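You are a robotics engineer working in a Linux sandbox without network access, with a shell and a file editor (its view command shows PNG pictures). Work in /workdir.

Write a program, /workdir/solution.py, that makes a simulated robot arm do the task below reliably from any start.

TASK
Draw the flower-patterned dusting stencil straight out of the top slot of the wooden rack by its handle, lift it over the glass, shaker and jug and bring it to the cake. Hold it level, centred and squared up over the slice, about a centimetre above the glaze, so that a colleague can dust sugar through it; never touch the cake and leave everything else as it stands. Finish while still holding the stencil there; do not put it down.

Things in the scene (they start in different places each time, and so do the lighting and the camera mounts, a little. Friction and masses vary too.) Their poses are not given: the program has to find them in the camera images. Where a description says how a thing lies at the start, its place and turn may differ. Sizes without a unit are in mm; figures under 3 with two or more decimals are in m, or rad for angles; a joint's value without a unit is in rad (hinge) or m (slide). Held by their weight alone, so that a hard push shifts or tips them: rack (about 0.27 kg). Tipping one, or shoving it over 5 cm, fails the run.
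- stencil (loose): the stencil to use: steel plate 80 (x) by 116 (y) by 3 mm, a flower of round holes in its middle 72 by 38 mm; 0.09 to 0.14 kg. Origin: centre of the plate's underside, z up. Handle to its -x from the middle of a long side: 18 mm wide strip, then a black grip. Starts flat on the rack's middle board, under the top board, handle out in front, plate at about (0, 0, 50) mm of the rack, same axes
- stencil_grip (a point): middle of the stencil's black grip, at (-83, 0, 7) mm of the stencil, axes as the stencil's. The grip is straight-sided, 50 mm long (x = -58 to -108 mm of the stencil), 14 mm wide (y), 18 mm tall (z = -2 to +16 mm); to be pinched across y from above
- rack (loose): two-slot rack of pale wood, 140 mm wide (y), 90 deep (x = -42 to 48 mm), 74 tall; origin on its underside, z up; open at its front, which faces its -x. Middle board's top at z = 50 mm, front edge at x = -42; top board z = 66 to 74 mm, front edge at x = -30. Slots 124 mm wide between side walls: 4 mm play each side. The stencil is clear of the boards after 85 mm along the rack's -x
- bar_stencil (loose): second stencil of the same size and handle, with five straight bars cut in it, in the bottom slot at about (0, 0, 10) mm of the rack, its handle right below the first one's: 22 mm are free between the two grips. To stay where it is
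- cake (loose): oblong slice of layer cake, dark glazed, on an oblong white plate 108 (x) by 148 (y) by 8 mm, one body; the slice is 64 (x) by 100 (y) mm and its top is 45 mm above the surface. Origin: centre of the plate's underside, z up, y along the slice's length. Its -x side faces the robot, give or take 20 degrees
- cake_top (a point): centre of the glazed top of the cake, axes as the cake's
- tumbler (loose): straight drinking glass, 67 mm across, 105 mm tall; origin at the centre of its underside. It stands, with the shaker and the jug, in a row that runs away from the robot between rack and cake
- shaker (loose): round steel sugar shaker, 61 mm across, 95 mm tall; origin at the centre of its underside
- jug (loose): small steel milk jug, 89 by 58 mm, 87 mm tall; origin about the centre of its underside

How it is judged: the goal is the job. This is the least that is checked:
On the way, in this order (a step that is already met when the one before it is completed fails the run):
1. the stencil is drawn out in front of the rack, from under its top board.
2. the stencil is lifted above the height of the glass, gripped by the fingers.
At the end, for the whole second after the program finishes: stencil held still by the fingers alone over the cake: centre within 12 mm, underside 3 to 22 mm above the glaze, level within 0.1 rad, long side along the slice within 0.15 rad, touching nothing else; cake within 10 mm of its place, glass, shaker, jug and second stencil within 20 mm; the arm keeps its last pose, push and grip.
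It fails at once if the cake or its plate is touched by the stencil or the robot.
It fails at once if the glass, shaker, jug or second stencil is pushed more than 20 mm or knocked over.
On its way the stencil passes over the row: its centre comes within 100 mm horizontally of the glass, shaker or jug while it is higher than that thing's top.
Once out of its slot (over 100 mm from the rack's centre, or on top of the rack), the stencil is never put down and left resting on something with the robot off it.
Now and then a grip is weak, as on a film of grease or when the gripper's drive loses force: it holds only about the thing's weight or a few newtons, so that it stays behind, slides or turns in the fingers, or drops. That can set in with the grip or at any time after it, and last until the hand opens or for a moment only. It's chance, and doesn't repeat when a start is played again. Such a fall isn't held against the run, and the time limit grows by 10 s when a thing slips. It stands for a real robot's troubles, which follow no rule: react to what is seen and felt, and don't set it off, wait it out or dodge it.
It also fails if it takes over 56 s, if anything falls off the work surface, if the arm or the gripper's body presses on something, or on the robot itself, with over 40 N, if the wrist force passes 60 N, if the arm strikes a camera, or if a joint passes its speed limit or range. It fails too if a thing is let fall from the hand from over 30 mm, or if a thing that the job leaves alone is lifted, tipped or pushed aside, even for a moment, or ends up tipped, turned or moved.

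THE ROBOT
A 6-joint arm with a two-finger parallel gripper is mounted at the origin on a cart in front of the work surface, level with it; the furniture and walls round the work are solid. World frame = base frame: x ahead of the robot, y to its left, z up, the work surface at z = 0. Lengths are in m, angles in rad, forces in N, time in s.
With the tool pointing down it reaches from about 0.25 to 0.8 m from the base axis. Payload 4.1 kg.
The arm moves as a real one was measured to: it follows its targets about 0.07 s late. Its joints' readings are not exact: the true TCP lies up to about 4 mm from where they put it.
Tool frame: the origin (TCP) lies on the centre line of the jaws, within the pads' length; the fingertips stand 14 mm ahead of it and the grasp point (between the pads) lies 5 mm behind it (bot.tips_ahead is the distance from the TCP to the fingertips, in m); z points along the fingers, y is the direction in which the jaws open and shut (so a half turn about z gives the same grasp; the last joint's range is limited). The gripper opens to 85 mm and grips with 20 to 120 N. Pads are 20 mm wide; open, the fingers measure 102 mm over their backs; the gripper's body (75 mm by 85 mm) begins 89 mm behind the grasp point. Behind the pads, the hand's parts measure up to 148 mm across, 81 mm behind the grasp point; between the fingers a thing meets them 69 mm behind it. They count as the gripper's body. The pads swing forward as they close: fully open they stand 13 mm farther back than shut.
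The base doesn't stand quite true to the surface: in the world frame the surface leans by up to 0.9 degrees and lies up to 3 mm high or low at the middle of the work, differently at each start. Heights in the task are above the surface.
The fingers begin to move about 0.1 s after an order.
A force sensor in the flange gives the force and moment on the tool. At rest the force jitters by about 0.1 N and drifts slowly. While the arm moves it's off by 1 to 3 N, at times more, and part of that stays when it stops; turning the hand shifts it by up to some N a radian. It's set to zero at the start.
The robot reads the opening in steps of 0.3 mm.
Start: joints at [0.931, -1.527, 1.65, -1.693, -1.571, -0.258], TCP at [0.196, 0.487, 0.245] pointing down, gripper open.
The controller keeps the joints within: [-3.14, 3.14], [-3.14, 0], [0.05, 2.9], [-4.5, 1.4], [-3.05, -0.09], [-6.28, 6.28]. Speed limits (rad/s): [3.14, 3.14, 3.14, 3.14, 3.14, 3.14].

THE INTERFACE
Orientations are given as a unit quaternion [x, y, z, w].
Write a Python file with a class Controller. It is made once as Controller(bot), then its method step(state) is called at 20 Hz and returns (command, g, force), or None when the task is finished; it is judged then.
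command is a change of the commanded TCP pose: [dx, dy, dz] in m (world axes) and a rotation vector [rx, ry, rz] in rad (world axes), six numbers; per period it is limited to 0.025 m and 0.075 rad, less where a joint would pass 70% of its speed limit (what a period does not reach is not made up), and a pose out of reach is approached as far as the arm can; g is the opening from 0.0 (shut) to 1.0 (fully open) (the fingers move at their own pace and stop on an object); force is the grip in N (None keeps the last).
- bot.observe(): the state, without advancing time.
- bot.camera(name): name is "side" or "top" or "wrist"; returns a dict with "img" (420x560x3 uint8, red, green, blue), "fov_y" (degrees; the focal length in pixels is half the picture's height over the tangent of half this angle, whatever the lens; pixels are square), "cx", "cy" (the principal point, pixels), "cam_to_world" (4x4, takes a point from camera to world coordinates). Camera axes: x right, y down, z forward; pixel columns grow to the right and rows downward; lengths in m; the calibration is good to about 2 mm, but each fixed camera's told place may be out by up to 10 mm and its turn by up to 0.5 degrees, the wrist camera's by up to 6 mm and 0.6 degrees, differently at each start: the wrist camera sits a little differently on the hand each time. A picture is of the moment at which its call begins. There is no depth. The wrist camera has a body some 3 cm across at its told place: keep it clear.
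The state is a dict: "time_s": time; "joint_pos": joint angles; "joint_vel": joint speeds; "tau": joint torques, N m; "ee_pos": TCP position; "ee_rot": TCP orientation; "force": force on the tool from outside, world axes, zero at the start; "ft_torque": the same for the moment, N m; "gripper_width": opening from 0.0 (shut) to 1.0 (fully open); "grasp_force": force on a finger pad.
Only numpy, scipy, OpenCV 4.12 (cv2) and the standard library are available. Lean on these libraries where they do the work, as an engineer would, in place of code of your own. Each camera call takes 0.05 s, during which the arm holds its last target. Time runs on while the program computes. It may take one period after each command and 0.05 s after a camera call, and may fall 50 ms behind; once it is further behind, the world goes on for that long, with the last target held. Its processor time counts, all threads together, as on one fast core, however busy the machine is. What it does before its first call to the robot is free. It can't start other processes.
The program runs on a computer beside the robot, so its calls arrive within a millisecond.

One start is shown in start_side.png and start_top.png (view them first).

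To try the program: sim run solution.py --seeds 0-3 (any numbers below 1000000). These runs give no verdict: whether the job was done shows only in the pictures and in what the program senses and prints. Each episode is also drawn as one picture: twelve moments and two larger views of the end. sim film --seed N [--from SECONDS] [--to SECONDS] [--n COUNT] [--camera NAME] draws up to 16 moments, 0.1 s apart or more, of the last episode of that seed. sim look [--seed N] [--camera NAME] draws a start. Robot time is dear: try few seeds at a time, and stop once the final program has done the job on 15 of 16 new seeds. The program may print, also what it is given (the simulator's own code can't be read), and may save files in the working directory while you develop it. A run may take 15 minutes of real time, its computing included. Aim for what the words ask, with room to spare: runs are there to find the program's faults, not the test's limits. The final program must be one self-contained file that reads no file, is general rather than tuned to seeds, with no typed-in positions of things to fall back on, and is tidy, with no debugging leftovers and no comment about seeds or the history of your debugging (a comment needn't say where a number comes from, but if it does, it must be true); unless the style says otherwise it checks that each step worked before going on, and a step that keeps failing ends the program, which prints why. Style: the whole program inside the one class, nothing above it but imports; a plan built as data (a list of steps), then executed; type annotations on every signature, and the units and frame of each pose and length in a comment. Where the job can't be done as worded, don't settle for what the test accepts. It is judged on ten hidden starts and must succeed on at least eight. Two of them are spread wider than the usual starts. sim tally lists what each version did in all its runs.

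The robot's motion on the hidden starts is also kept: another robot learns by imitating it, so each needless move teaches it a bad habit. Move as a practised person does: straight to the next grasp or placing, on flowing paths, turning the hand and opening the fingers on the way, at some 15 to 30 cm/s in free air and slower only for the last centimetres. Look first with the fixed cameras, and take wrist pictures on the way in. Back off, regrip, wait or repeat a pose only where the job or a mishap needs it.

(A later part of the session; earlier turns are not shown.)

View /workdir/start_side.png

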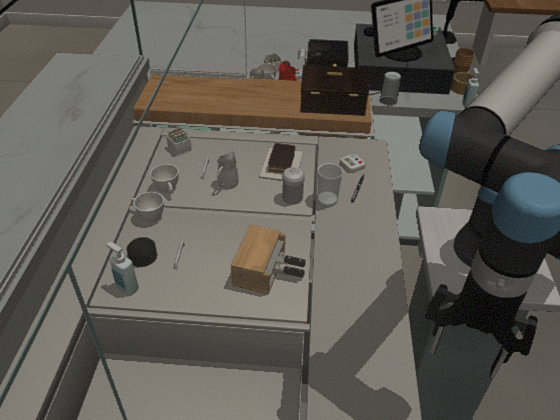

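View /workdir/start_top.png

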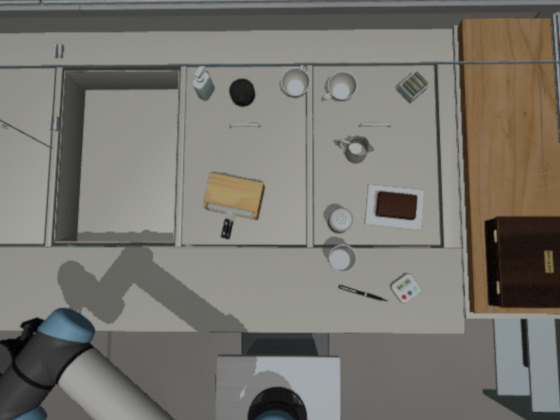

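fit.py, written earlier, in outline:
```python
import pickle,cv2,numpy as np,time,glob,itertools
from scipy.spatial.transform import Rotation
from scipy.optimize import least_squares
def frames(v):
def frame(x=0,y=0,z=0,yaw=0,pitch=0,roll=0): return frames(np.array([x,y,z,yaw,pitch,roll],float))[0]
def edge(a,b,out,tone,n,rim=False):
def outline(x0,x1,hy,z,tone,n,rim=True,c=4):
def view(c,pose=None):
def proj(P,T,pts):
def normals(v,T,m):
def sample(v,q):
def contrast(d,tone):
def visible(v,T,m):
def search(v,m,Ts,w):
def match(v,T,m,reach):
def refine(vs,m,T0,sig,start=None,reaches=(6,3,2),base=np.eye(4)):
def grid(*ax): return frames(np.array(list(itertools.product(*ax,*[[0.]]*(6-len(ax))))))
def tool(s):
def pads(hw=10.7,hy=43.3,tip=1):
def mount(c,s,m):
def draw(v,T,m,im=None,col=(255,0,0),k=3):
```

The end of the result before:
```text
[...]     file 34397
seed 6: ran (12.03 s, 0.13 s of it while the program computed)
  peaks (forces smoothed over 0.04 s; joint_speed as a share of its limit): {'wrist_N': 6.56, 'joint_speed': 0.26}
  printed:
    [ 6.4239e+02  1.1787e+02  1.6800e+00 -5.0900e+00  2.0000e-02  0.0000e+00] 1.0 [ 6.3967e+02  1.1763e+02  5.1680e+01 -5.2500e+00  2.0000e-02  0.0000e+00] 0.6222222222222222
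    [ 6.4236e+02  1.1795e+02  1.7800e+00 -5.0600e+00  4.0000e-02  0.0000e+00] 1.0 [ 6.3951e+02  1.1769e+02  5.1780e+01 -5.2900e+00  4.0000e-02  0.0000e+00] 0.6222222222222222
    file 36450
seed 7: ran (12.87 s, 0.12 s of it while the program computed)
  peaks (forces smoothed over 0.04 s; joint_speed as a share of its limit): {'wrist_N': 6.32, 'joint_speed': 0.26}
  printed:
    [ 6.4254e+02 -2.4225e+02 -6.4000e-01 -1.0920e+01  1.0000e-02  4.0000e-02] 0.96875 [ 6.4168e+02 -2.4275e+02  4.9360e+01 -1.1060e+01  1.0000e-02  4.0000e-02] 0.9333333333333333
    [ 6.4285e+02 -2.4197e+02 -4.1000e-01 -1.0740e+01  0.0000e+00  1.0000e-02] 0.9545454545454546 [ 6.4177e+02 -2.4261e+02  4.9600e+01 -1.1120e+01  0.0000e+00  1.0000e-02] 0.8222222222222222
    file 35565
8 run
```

```bash
cd /workdir; python3 -c "import matplotlib" ; cat > m3.py <<'E'
import pickle,cv2,numpy as np,glob
from fit import *
np.set_printoptions(suppress=True,linewidth=200,precision=3)
rows=[]
for f in (37043,38183,35100,34881,37988,34397,36450,35565):
    d=pickle.load(open(f'd/p{f}.pk','rb'));P=d['pics']
    rows.append(np.hstack([cv2.resize(P[i][3]['img'],None,fx=.66,fy=.66,interpolation=cv2.INTER_AREA) for i in (2,3,4,5,7,8)]))
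    if f in(37043,38183):
      for ph,s in d['log'][::2]:
        if s['time_s']<3.6: continue
        R=tool(s)[:3,:3]; print(ph,round(s['time_s'],2),s['ee_pos'],R.T@s['force'],R.T@s['ft_torque'],round(s['gripper_width']*85,1),round(s['grasp_force'],1))
cv2.imwrite('z.png',np.vstack(rows)[...,::-1])
E
python3 m3.py
```

View /workdir/z.png

```text
reach 3.63 [0.572 0.107 0.06 ] [11.631  8.91   1.266] [-0.308  0.418  0.139] 46.8 0.0
reach 3.73 [0.572 0.107 0.058] [11.917  8.357  0.414] [-0.279  0.391  0.124] 46.8 0.0
reach 3.83 [0.572 0.107 0.057] [11.92   8.628  0.012] [-0.329  0.401  0.127] 46.8 0.0
grip 3.93 [0.572 0.107 0.057] [11.81   8.518  0.335] [-0.295  0.405  0.134] 46.8 0.0
grip 4.03 [0.572 0.107 0.057] [11.711  8.456  0.019] [-0.302  0.413  0.132] 41.0 0.0
grip 4.13 [0.572 0.107 0.057] [12.008  8.609 -0.13 ] [-0.286  0.392  0.124] 26.0 0.0
grip 4.23 [0.572 0.107 0.057] [11.136  9.034 -3.006] [-0.31   0.275  0.148] 11.4 43.8
grip 4.33 [0.572 0.107 0.058] [11.48   8.848 -2.549] [-0.276  0.347  0.13 ] 9.7 80.6
grip 4.43 [0.572 0.107 0.058] [11.433  8.732 -2.514] [-0.261  0.344  0.139] 9.7 80.6
grip 4.53 [0.572 0.107 0.058] [11.414  8.765 -2.285] [-0.266  0.362  0.114] 9.7 80.6
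draw 4.68 [0.572 0.107 0.058] [11.623  8.933 -2.444] [-0.242  0.414  0.127] 9.7 80.6
draw 4.78 [0.572 0.107 0.058] [11.819  8.796  2.009] [-0.312  0.322  0.148] 9.7 80.2
draw 4.88 [0.572 0.107 0.061] [12.18   8.668  1.06 ] [-0.282  0.331  0.155] 9.7 80.2
draw 4.98 [0.571 0.108 0.062] [12.846  8.365  1.311] [-0.329  0.433  0.142] 9.7 80.2
draw 5.08 [0.567 0.109 0.062] [12.959  8.581  2.038] [-0.292  0.455  0.135] 9.7 80.2
draw 5.18 [0.558 0.112 0.062] [12.8    9.929  1.839] [-0.303  0.393  0.13 ] 9.7 80.2
draw 5.28 [0.546 0.117 0.062] [12.925  8.787  1.82 ] [-0.287  0.345  0.153] 9.7 80.2
draw 5.38 [0.533 0.121 0.062] [11.899  8.01   1.312] [-0.287  0.316  0.15 ] 9.7 80.2
draw 5.48 [0.521 0.125 0.062] [12.09   9.211  1.33 ] [-0.293  0.339  0.125] 9.7 80.2
draw 5.58 [0.509 0.13  0.062] [11.618  8.66   0.763] [-0.301  0.34   0.136] 9.7 80.2
draw 5.68 [0.497 0.134 0.062] [12.528  7.844  0.507] [-0.291  0.336  0.131] 9.7 80.2
draw 5.78 [0.485 0.138 0.062] [12.553  9.343  0.704] [-0.275  0.289  0.13 ] 9.7 80.2
lift 5.88 [0.475 0.142 0.063] [11.842  9.149  0.966] [-0.302  0.231  0.14 ] 9.7 80.2
lift 5.98 [0.469 0.144 0.067] [11.583  7.89   2.201] [-0.286  0.211  0.119] 9.7 80.2
lift 6.08 [0.468 0.144 0.079] [11.439  7.571  3.226] [-0.293  0.277  0.131] 9.7 80.2
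lift 6.18 [0.468 0.144 0.098] [11.576  8.805  0.706] [-0.308  0.349  0.141] 9.7 80.2
lift 6.28 [0.468 0.144 0.12 ] [10.555  9.179  1.207] [-0.297  0.322  0.124] 9.7 80.2
carry 6.43 [0.468 0.144 0.147] [11.1    8.871  9.187] [-0.31   0.247  0.147] 9.7 80.1
carry 6.53 [0.469 0.143 0.171] [10.796  9.054 -1.059] [-0.165  0.338  0.135] 9.7 80.2
carry 6.63 [0.47  0.136 0.184] [10.85   7.193  0.476] [-0.11   0.218  0.119] 9.7 80.2
carry 6.73 [0.473 0.12  0.189] [10.836  8.117  0.327] [-0.15   0.241  0.134] 9.7 80.2
carry 6.83 [0.477 0.098 0.19 ] [12.069  8.658  0.7  ] [-0.265  0.295  0.126] 9.7 80.2
carry 6.93 [0.482 0.073 0.191] [10.821  8.09   0.277] [-0.305  0.286  0.126] 9.7 80.2
carry 7.03 [0.486 0.048 0.191] [11.818  9.243  0.793] [-0.285  0.31   0.137] 9.7 80.2
carry 7.13 [0.491 0.024 0.191] [ 9.516  8.008 -0.111] [-0.287  0.263  0.119] 9.7 80.2
carry 7.23 [ 0.495 -0.001  0.191] [9.789 6.638 1.798] [-0.29   0.263  0.1  ] 9.7 80.2
carry 7.33 [ 0.5   -0.025  0.191] [10.489  8.697  1.428] [-0.297  0.257  0.111] 9.7 80.2
carry 7.43 [ 0.504 -0.05   0.192] [9.1   7.353 1.2  ] [-0.3    0.267  0.09 ] 9.7 80.2
carry 7.53 [ 0.509 -0.075  0.192] [9.442 7.335 1.563] [-0.298  0.236  0.107] 9.7 80.2
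carry 7.63 [ 0.514 -0.099  0.192] [8.337 8.132 1.782] [-0.292  0.22   0.109] 9.7 80.2
carry 7.78 [ 0.52  -0.132  0.193] [9.635 8.626 1.561] [-0.54   0.277  0.1  ] 9.7 80.2
carry 7.93 [ 0.526 -0.166  0.192] [ 6.495 -2.647  0.263] [ 1.03  -0.025  0.072] 9.7 80.2
carry 8.03 [ 0.532 -0.197  0.193] [7.912 9.955 1.915] [-0.484  0.226  0.107] 9.7 80.2
carry 8.18 [ 0.538 -0.231  0.193] [7.451 8.475 0.948] [-0.54   0.194  0.094] 9.7 80.2
carry 8.28 [ 0.543 -0.258  0.193] [7.996 8.441 1.889] [-0.389  0.154  0.078] 9.7 80.2
carry 8.38 [ 0.547 -0.279  0.193] [6.231 8.803 0.313] [-0.404  0.167  0.073] 9.7 80.2
lower 8.48 [ 0.55  -0.294  0.193] [6.448 8.911 0.246] [-0.417  0.162  0.095] 9.7 80.2
lower 8.58 [ 0.551 -0.303  0.192] [6.752 8.338 1.181] [-0.409  0.153  0.086] 9.7 80.2
lower 8.68 [ 0.552 -0.306  0.185] [6.62  8.723 0.884] [-0.348  0.14   0.072] 9.7 80.2
lower 8.78 [ 0.552 -0.307  0.173] [8.222 7.993 0.567] [-0.296  0.141  0.086] 9.7 80.2
lower 8.88 [ 0.552 -0.307  0.158] [6.412 7.67  1.609] [-0.263  0.135  0.106] 9.7 80.2
lower 8.98 [ 0.552 -0.307  0.143] [6.223 8.18  0.081] [-0.281  0.136  0.08 ] 9.7 80.2
lower 9.08 [ 0.552 -0.307  0.128] [5.414 8.348 0.307] [-0.281  0.145  0.087] 9.7 80.2
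lower 9.18 [ 0.552 -0.307  0.113] [6.648 8.301 0.903] [-0.282  0.15   0.071] 9.7 80.2
lower 9.28 [ 0.552 -0.307  0.099] [6.917 8.144 1.29 ] [-0.292  0.159  0.082] 9.7 80.2
lower 9.38 [ 0.552 -0.307  0.087] [6.526 8.002 1.127] [-0.285  0.135  0.086] 9.7 80.2
lower 9.48 [ 0.552 -0.307  0.078] [6.622 7.98  1.139] [-0.297  0.156  0.084] 9.7 80.2
lower 9.58 [ 0.552 -0.307  0.071] [6.728 7.811 1.242] [-0.278  0.136  0.085] 9.7 80.2
lower 9.68 [ 0.552 -0.307  0.068] [6.79  8.279 1.136] [-0.291  0.129  0.083] 9.7 80.2
lower 9.78 [ 0.552 -0.307  0.066] [6.554 8.092 1.282] [-0.295  0.135  0.075] 9.7 80.2
lower 9.88 [ 0.552 -0.307  0.066] [6.678 8.155 1.032] [-0.288  0.148  0.074] 9.7 80.2
lower 9.98 [ 0.552 -0.307  0.066] [6.649 7.987 0.869] [-0.296  0.141  0.074] 9.7 80.2
lower 10.08 [ 0.552 -0.307  0.066] [6.714 7.958 0.86 ] [-0.294  0.156  0.068] 9.7 80.2
lower 10.18 [ 0.552 -0.307  0.066] [6.68  8.121 0.942] [-0.283  0.141  0.098] 9.7 80.2
hold 10.38 [ 0.552 -0.307  0.066] [6.525 8.064 0.775] [-0.284  0.139  0.082] 9.7 80.2
hold 10.48 [ 0.552 -0.307  0.066] [6.752 8.099 0.789] [-0.291  0.139  0.1  ] 9.7 80.2
hold 10.58 [ 0.552 -0.307  0.066] [6.683 8.121 0.877] [-0.286  0.146  0.089] 9.7 80.2
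hold 10.68 [ 0.552 -0.307  0.066] [6.76  7.993 0.802] [-0.304  0.137  0.096] 9.7 80.2
hold 10.78 [ 0.552 -0.307  0.066] [6.612 8.21  0.783] [-0.311  0.142  0.076] 9.7 80.2
reach 3.62 [ 0.546 -0.238  0.177] [-5.943 -0.021  0.694] [-0.029 -0.033  0.03 ] 46.8 0.0
reach 3.73 [ 0.546 -0.238  0.162] [-5.211 -1.036  0.73 ] [ 0.017 -0.028  0.009] 46.8 0.0
reach 3.88 [ 0.547 -0.238  0.14 ] [-6.667 -1.533  1.826] [ 0.037 -0.027  0.034] 46.8 0.0
reach 3.98 [ 0.548 -0.242  0.122] [-7.444 -2.265  1.703] [ 0.092 -0.046  0.023] 46.8 0.0
reach 4.08 [ 0.552 -0.25   0.106] [-6.026 -1.267  0.14 ] [-0.056 -0.037  0.006] 46.8 0.0
reach 4.22 [ 0.556 -0.256  0.086] [-5.425  0.941  1.536] [-0.159 -0.014  0.019] 46.8 0.0
reach 4.33 [ 0.556 -0.256  0.072] [-5.931 -0.63   0.361] [-0.027 -0.044 -0.008] 46.8 0.0
reach 4.42 [ 0.556 -0.256  0.063] [-6.245  0.141 -0.408] [-0.001 -0.033  0.023] 46.8 0.0
reach 4.53 [ 0.556 -0.256  0.057] [-4.925 -0.721  0.067] [-0.016 -0.03   0.031] 46.8 0.0
reach 4.62 [ 0.556 -0.256  0.054] [-5.569 -0.458 -0.114] [-0.016 -0.024  0.021] 46.8 0.0
reach 4.72 [ 0.556 -0.256  0.053] [-5.914 -0.785 -0.165] [-0.014 -0.027  0.04 ] 46.8 0.0
reach 4.83 [ 0.556 -0.256  0.053] [-5.806 -1.012 -0.23 ] [-0.017 -0.036  0.002] 46.8 0.0
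grip 4.92 [ 0.556 -0.256  0.053] [-5.956 -0.95  -0.343] [-0.007 -0.03  -0.   ] 46.8 0.0
grip 5.03 [ 0.556 -0.256  0.053] [-5.979 -0.885 -0.297] [-0.017 -0.034  0.021] 33.4 0.0
grip 5.12 [ 0.556 -0.256  0.053] [-5.912 -0.799 -0.405] [-0.006 -0.03   0.017] 18.4 0.0
grip 5.22 [ 0.556 -0.257  0.053] [-6.361 -1.411 -3.097] [ 0.105 -0.12   0.001] 9.7 81.0
grip 5.33 [ 0.556 -0.257  0.053] [-6.291 -1.114 -2.894] [ 0.062 -0.056 -0.016] 9.7 81.0
grip 5.42 [ 0.556 -0.257  0.053] [-6.164 -1.172 -2.655] [ 0.064 -0.033 -0.01 ] 9.7 81.0
grip 5.53 [ 0.556 -0.257  0.053] [-6.122 -1.07  -2.738] [ 0.052 -0.048  0.003] 9.7 81.0
draw 5.67 [ 0.556 -0.256  0.053] [-5.416 -0.93  -0.535] [-0.087  0.037  0.017] 9.7 80.8
draw 5.78 [ 0.556 -0.256  0.055] [-6.002 -1.102  1.298] [ 0.008 -0.103  0.016] 9.7 80.6
draw 5.88 [ 0.556 -0.257  0.057] [-5.902 -0.671  0.955] [-0.02  -0.077  0.004] 9.7 80.6
draw 5.97 [ 0.554 -0.257  0.057] [-6.111 -0.968  1.434] [-0.015 -0.006  0.016] 9.7 80.6
draw 6.08 [ 0.547 -0.259  0.057] [-4.806  0.046  0.278] [-0.025 -0.028  0.009] 9.7 80.6
draw 6.17 [ 0.536 -0.263  0.057] [-5.88  -0.814  0.968] [-0.035 -0.082  0.029] 9.7 80.6
draw 6.28 [ 0.523 -0.267  0.057] [-5.784 -0.859  0.822] [-0.018 -0.123  0.001] 9.7 80.6
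draw 6.38 [ 0.511 -0.271  0.057] [-6.332 -1.541  1.47 ] [-0.02  -0.118  0.018] 9.7 80.6
draw 6.47 [ 0.499 -0.275  0.057] [-5.08  -0.195  2.096] [-0.011 -0.108  0.006] 9.7 80.6
draw 6.58 [ 0.486 -0.279  0.057] [-6.291 -1.481  0.608] [-0.006 -0.105  0.022] 9.7 80.6
draw 6.67 [ 0.474 -0.283  0.057] [-6.582 -0.284  1.134] [-0.022 -0.13   0.01 ] 9.7 80.6
lift 6.78 [ 0.462 -0.287  0.058] [-6.665 -1.289  1.681] [-0.018 -0.199  0.007] 9.7 80.6
lift 6.88 [ 0.454 -0.289  0.059] [-5.99  -0.619  2.143] [-0.013 -0.243  0.046] 9.7 80.6
lift 6.97 [ 0.451 -0.29   0.066] [-6.822 -1.586  2.49 ] [ 0.009 -0.209  0.005] 9.7 80.6
lift 7.08 [ 0.451 -0.29   0.083] [-5.953 -1.194  1.   ] [ 0.002 -0.141  0.019] 9.7 80.6
lift 7.17 [ 0.451 -0.29   0.105] [-6.737 -1.741  1.834] [-0.014 -0.131  0.022] 9.7 80.6
lift 7.28 [ 0.451 -0.29   0.127] [-5.999  0.614  2.035] [ 0.006 -0.129 -0.003] 9.7 80.6
carry 7.42 [ 0.451 -0.29   0.153] [-6.336 -0.729  7.907] [-0.002 -0.205  0.006] 9.7 80.5
carry 7.53 [ 0.452 -0.289  0.176] [-7.309  0.578 -0.683] [-0.153 -0.159  0.019] 9.7 80.6
carry 7.62 [ 0.453 -0.282  0.186] [-7.683  0.581  0.654] [-0.189 -0.21   0.022] 9.7 80.6
carry 7.72 [ 0.457 -0.267  0.19 ] [-6.615  1.128  0.123] [-0.144 -0.191  0.028] 9.7 80.6
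carry 7.83 [ 0.462 -0.244  0.19 ] [-7.507 -2.178 -0.795] [-0.054 -0.135  0.016] 9.7 80.6
carry 7.92 [ 0.468 -0.22   0.19 ] [-7.359  0.599  0.011] [-0.006 -0.125  0.018] 9.7 80.6
carry 8.03 [ 0.474 -0.196  0.19 ] [-7.289 -2.198  0.46 ] [-0.024 -0.122  0.045] 9.7 80.6
carry 8.12 [ 0.479 -0.171  0.19 ] [-6.181  0.032  1.225] [-0.012 -0.121  0.034] 9.7 80.6
carry 8.22 [ 0.485 -0.147  0.19 ] [-7.806 -0.585  1.607] [-0.017 -0.132  0.04 ] 9.7 80.6
carry 8.32 [ 0.491 -0.122  0.19 ] [-8.649 -0.638  1.308] [-0.034 -0.129  0.036] 9.7 80.6
carry 8.43 [ 0.497 -0.098  0.19 ] [-7.489  0.453  0.71 ] [-0.033 -0.123  0.038] 9.7 80.6
carry 8.53 [ 0.502 -0.074  0.189] [-8.594  0.45   1.777] [-0.023 -0.107  0.026] 9.7 80.6
carry 8.62 [ 0.508 -0.05   0.189] [-7.762 -0.652  1.362] [-0.015 -0.117  0.043] 9.7 80.6
carry 8.72 [ 0.514 -0.025  0.189] [-8.164  1.081  1.692] [-0.025 -0.131  0.042] 9.7 80.6
carry 8.82 [ 0.519 -0.001  0.189] [-7.921  2.276  1.415] [-0.031 -0.116  0.073] 9.7 80.6
carry 8.97 [0.526 0.029 0.189] [-10.245  10.349   1.658] [-1.257 -0.254  0.068] 9.7 80.6
carry 9.07 [0.534 0.059 0.189] [-9.417  0.845  1.498] [ 0.15  -0.124  0.049] 9.7 80.6
carry 9.22 [0.542 0.093 0.189] [-7.4   -0.634  0.55 ] [ 0.241 -0.107  0.066] 9.7 80.6
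carry 9.38 [0.549 0.126 0.189] [-9.545 11.691  1.409] [-1.262 -0.063  0.104] 9.7 80.6
carry 9.47 [0.557 0.156 0.189] [-10.514   1.234   1.542] [ 0.182 -0.142  0.069] 9.7 80.6
carry 9.57 [0.562 0.18  0.189] [-10.275   0.161  -0.313] [ 0.074 -0.159  0.063] 9.7 80.6
lower 9.68 [0.566 0.198 0.189] [-9.372  1.593  1.589] [ 0.098 -0.154  0.095] 9.7 80.6
lower 9.78 [0.569 0.211 0.188] [-10.344   2.448  -0.227] [ 0.1   -0.123  0.092] 9.7 80.6
lower 9.88 [0.571 0.218 0.184] [-9.962  2.126 -0.418] [ 0.09  -0.157  0.075] 9.7 80.6
lower 9.97 [0.571 0.22  0.174] [-10.442   2.316   0.637] [ 0.009 -0.12   0.091] 9.7 80.6
lower 10.07 [0.571 0.22  0.161] [-9.126  2.217  0.495] [ 0.011 -0.118  0.083] 9.7 80.6
lower 10.18 [0.571 0.22  0.145] [-10.024   1.84    0.113] [-0.028 -0.112  0.069] 9.7 80.6
lower 10.28 [0.571 0.22  0.13 ] [-9.028  3.567  0.126] [-0.01  -0.129  0.082] 9.7 80.6
lower 10.38 [0.571 0.22  0.115] [-9.406  2.555  0.658] [-0.027 -0.113  0.077] 9.7 80.6
lower 10.47 [0.571 0.22  0.101] [-9.093  2.543  1.278] [-0.011 -0.136  0.094] 9.7 80.6
lower 10.57 [0.571 0.22  0.088] [-9.981  2.415  1.936] [ 0.007 -0.119  0.086] 9.7 80.6
lower 10.68 [0.571 0.22  0.077] [-10.298   3.295   1.229] [-0.033 -0.111  0.089] 9.7 80.6
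lower 10.78 [0.571 0.22  0.069] [-10.818   2.248   1.191] [-0.021 -0.108  0.08 ] 9.7 80.6
lower 10.88 [0.571 0.22  0.064] [-10.108   2.452   1.029] [-0.009 -0.101  0.076] 9.7 80.6
lower 10.97 [0.571 0.22  0.062] [-9.798  2.446  0.74 ] [-0.041 -0.11   0.083] 9.7 80.6
lower 11.07 [0.571 0.22  0.061] [-9.997  2.405  0.91 ] [-0.036 -0.118  0.092] 9.7 80.6
lower 11.18 [0.571 0.22  0.061] [-9.877  2.354  1.021] [-0.02  -0.122  0.081] 9.7 80.6
lower 11.28 [0.571 0.22  0.061] [-10.052   2.354   1.037] [-0.023 -0.128  0.08 ] 9.7 80.6
lower 11.38 [0.571 0.22  0.061] [-9.697  2.272  0.951] [-0.019 -0.136  0.072] 9.7 80.6
hold 11.57 [0.571 0.22  0.061] [-9.779  2.442  1.036] [-0.024 -0.138  0.084] 9.7 80.6
hold 11.68 [0.571 0.22  0.061] [-9.728  2.437  0.935] [-0.006 -0.11   0.098] 9.7 80.6
hold 11.78 [0.571 0.22  0.061] [-9.861  2.257  1.016] [-0.026 -0.111  0.084] 9.7 80.6
hold 11.88 [0.571 0.22  0.061] [-9.852  2.374  1.036] [ 0.005 -0.116  0.085] 9.7 80.6
hold 11.97 [0.571 0.22  0.061] [-10.012   2.446   1.083] [-0.005 -0.123  0.063] 9.7 80.6
Traceback (most recent call last):
  File "<string>", line 1, in <module>
    import matplotlib
ModuleNotFoundError: No module named 'matplotlib'
```

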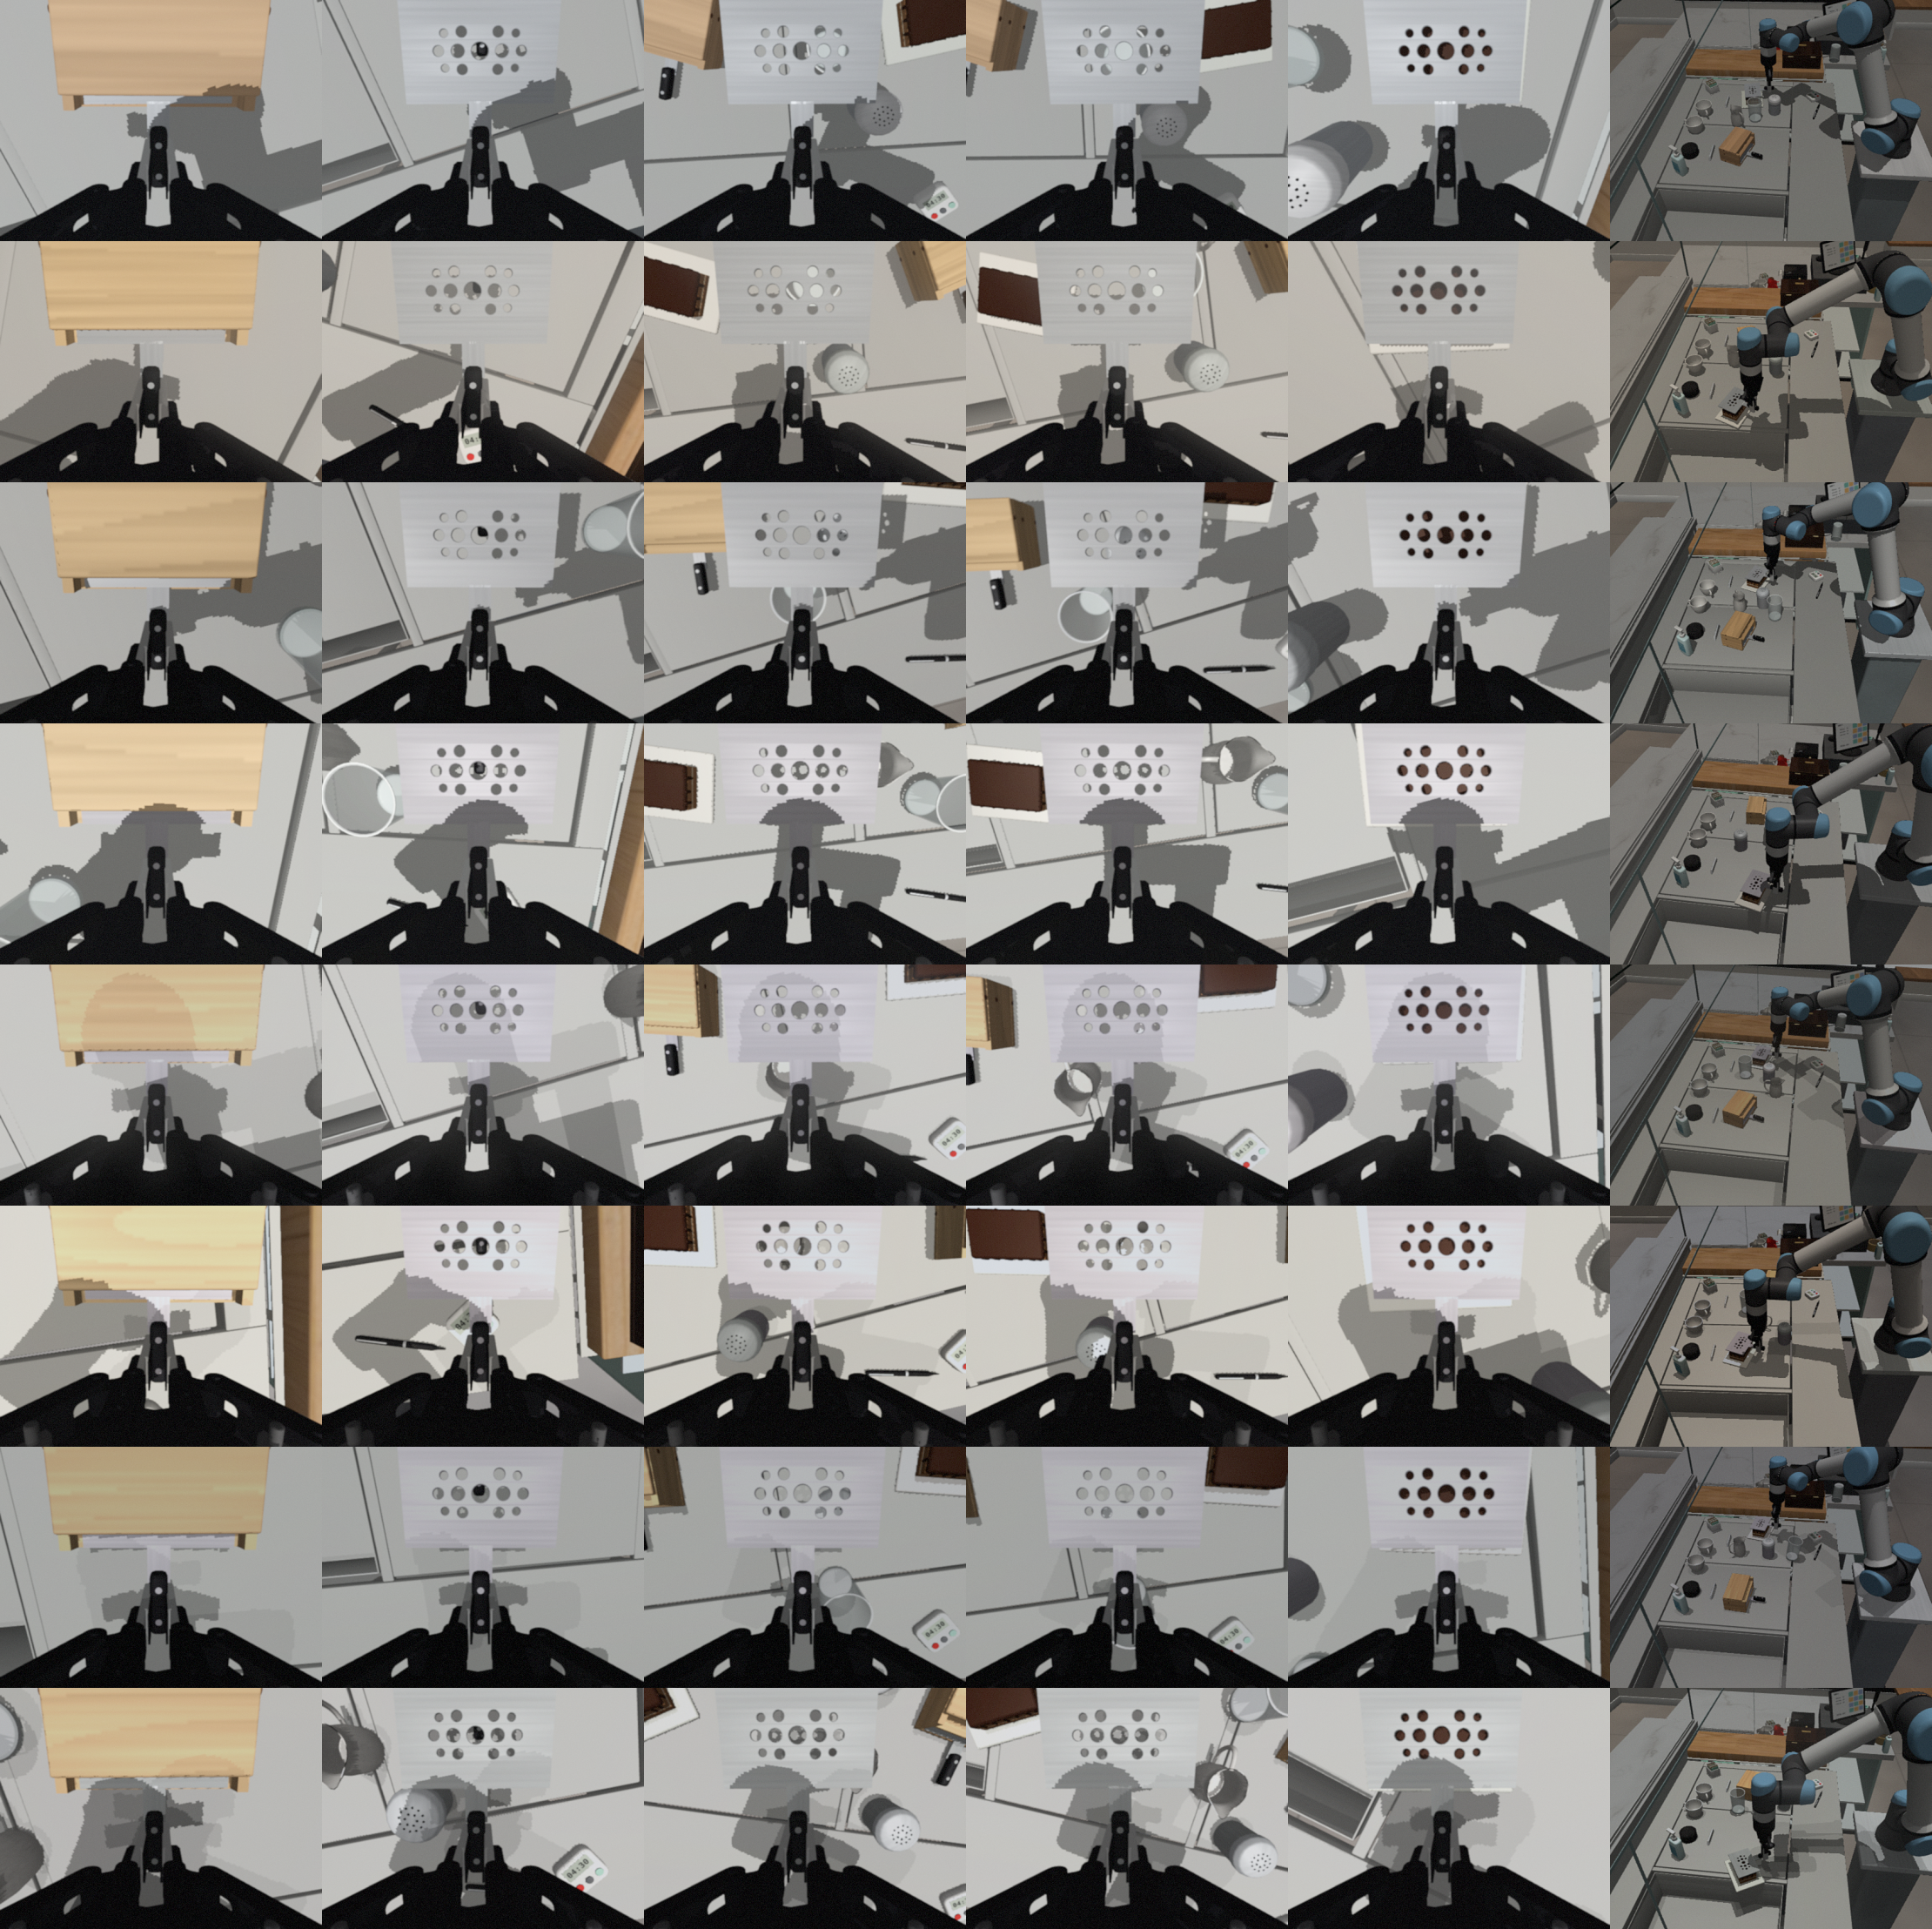

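```bash
cd /workdir; cat > m4.py <<'E'
from fit import *
np.set_printoptions(suppress=True,linewidth=200,precision=3)
d=pickle.load(open('d/p37043.pk','rb'));P=d['pics']
held=np.linalg.inv(tool(P[2][2]))@d['S']; v=view(P[7][3],d['X'])
ims=[]
for z in (.003,.016):
    H=v['P']@held@np.array([[0,-.0002,.05],[-.0002,0,.07],[0,0,z],[0,0,1]])
    im=cv2.warpPerspective(v['raw'],H,(700,850),flags=cv2.INTER_CUBIC|cv2.WARP_INVERSE_MAP);ims.append(im)
    g=im[...,1]; n,l,st,c=cv2.connectedComponentsWithStats(((g<95) if z<.01 else (g>50)).astype('u1'))
    for s,cc in zip(st,c):
        if 300<s[4]<4000: print(z,round(50-cc[1]*.2,1),round(70-cc[0]*.2,1),round(np.sqrt(s[4]/np.pi)*.2,1))
cv2.imwrite('z.png',np.hstack(ims)[...,::-1])
A=[];B=[];ID=[]
for f in glob.glob('d/p*.pk'):
    d=pickle.load(open(f,'rb'));L=[s for ph,s in d['log'] if ph in('draw','lift','carry','lower','hold')][5:]
    t=np.array([s['time_s'] for s in L]);R=np.array([tool(s)[:3,:3] for s in L]);p=np.array([s['ee_pos'] for s in L])
    F=np.array([r.T@s['force'] for r,s in zip(R,L)]);M=np.array([r.T@s['ft_torque'] for r,s in zip(R,L)])
    q=np.array([s['joint_pos'] for s in L]);vel=np.diff(p,axis=0)/np.diff(t)[:,None];a=np.einsum('nji,nj->ni',R[2:],np.diff(vel,axis=0)/.05)
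    ok=(t[2:]-t[:-2]<.11); ok[2:]&=ok[1:-1]&ok[:-2]
    X=np.c_[a[:,0],a[:,2],F[2:,0],q[2:,5],np.ones(len(a))][ok];y=M[2:,1][ok]
    for cols in([3,4],[0,3,4],[0,1,2,3,4]):
        w=np.linalg.lstsq(X[:,cols],y,rcond=None)[0];print(w,(y-X[:,cols]@w).std().round(3),abs(y-X[:,cols]@w).max().round(3),end=' | ')
    print()
E
python3 m4.py
```

View /workdir/z.png

```text
0.003 14.2 13.9 3.7
0.003 14.2 -13.3 3.7
0.003 13.2 27.0 2.7
0.003 13.2 -26.4 2.6
0.003 0.6 0.3 6.2
0.003 0.6 16.9 4.7
0.003 0.6 -16.3 4.7
0.003 0.6 31.6 3.7
0.003 0.6 -30.9 3.7
0.003 -12.0 27.0 2.7
0.003 -13.0 13.9 3.7
0.003 -13.0 -13.3 3.7
0.003 -12.0 -26.4 2.7
0.016 -70.4 0.1 2.9
0.016 -96.8 0.1 2.9
[-0.043  0.035] 0.035 0.136 | [-0.203 -0.017  0.043] 0.015 0.051 | [-0.198 -0.001  0.003 -0.016  0.031] 0.015 0.05 | 
[ 0.014 -0.059] 0.034 0.129 | [-0.21   0.013 -0.056] 0.013 0.044 | [-0.211 -0.006  0.001  0.013 -0.057] 0.013 0.044 | 
[0.268 0.037] 0.039 0.145 | [-0.21  -0.104 -0.131] 0.017 0.054 | [-0.202 -0.012  0.01  -0.035 -0.097] 0.016 0.045 | 
[-0.036 -0.1  ] 0.036 0.145 | [-0.192 -0.011 -0.093] 0.016 0.054 | [-0.193  0.002 -0.002 -0.012 -0.095] 0.016 0.054 | 
[0.058 0.284] 0.038 0.165 | [-0.221  0.045  0.283] 0.017 0.05 | [-0.224 -0.015  0.002  0.045  0.271] 0.017 0.05 | 
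[ 0.008 -0.125] 0.038 0.15 | [-0.206  0.003 -0.12 ] 0.015 0.043 | [-0.207  0.004 -0.001  0.001 -0.126] 0.015 0.042 | 
[-0.049 -0.041] 0.04 0.127 | [-0.195 -0.008 -0.042] 0.016 0.055 | [-0.198 -0.002 -0.002 -0.008 -0.047] 0.016 0.055 | 
[0.141 0.271] 0.039 0.143 | [-0.213  0.152  0.28 ] 0.015 0.041 | [-0.207 -0.002  0.005  0.13   0.228] 0.015 0.045 |
```

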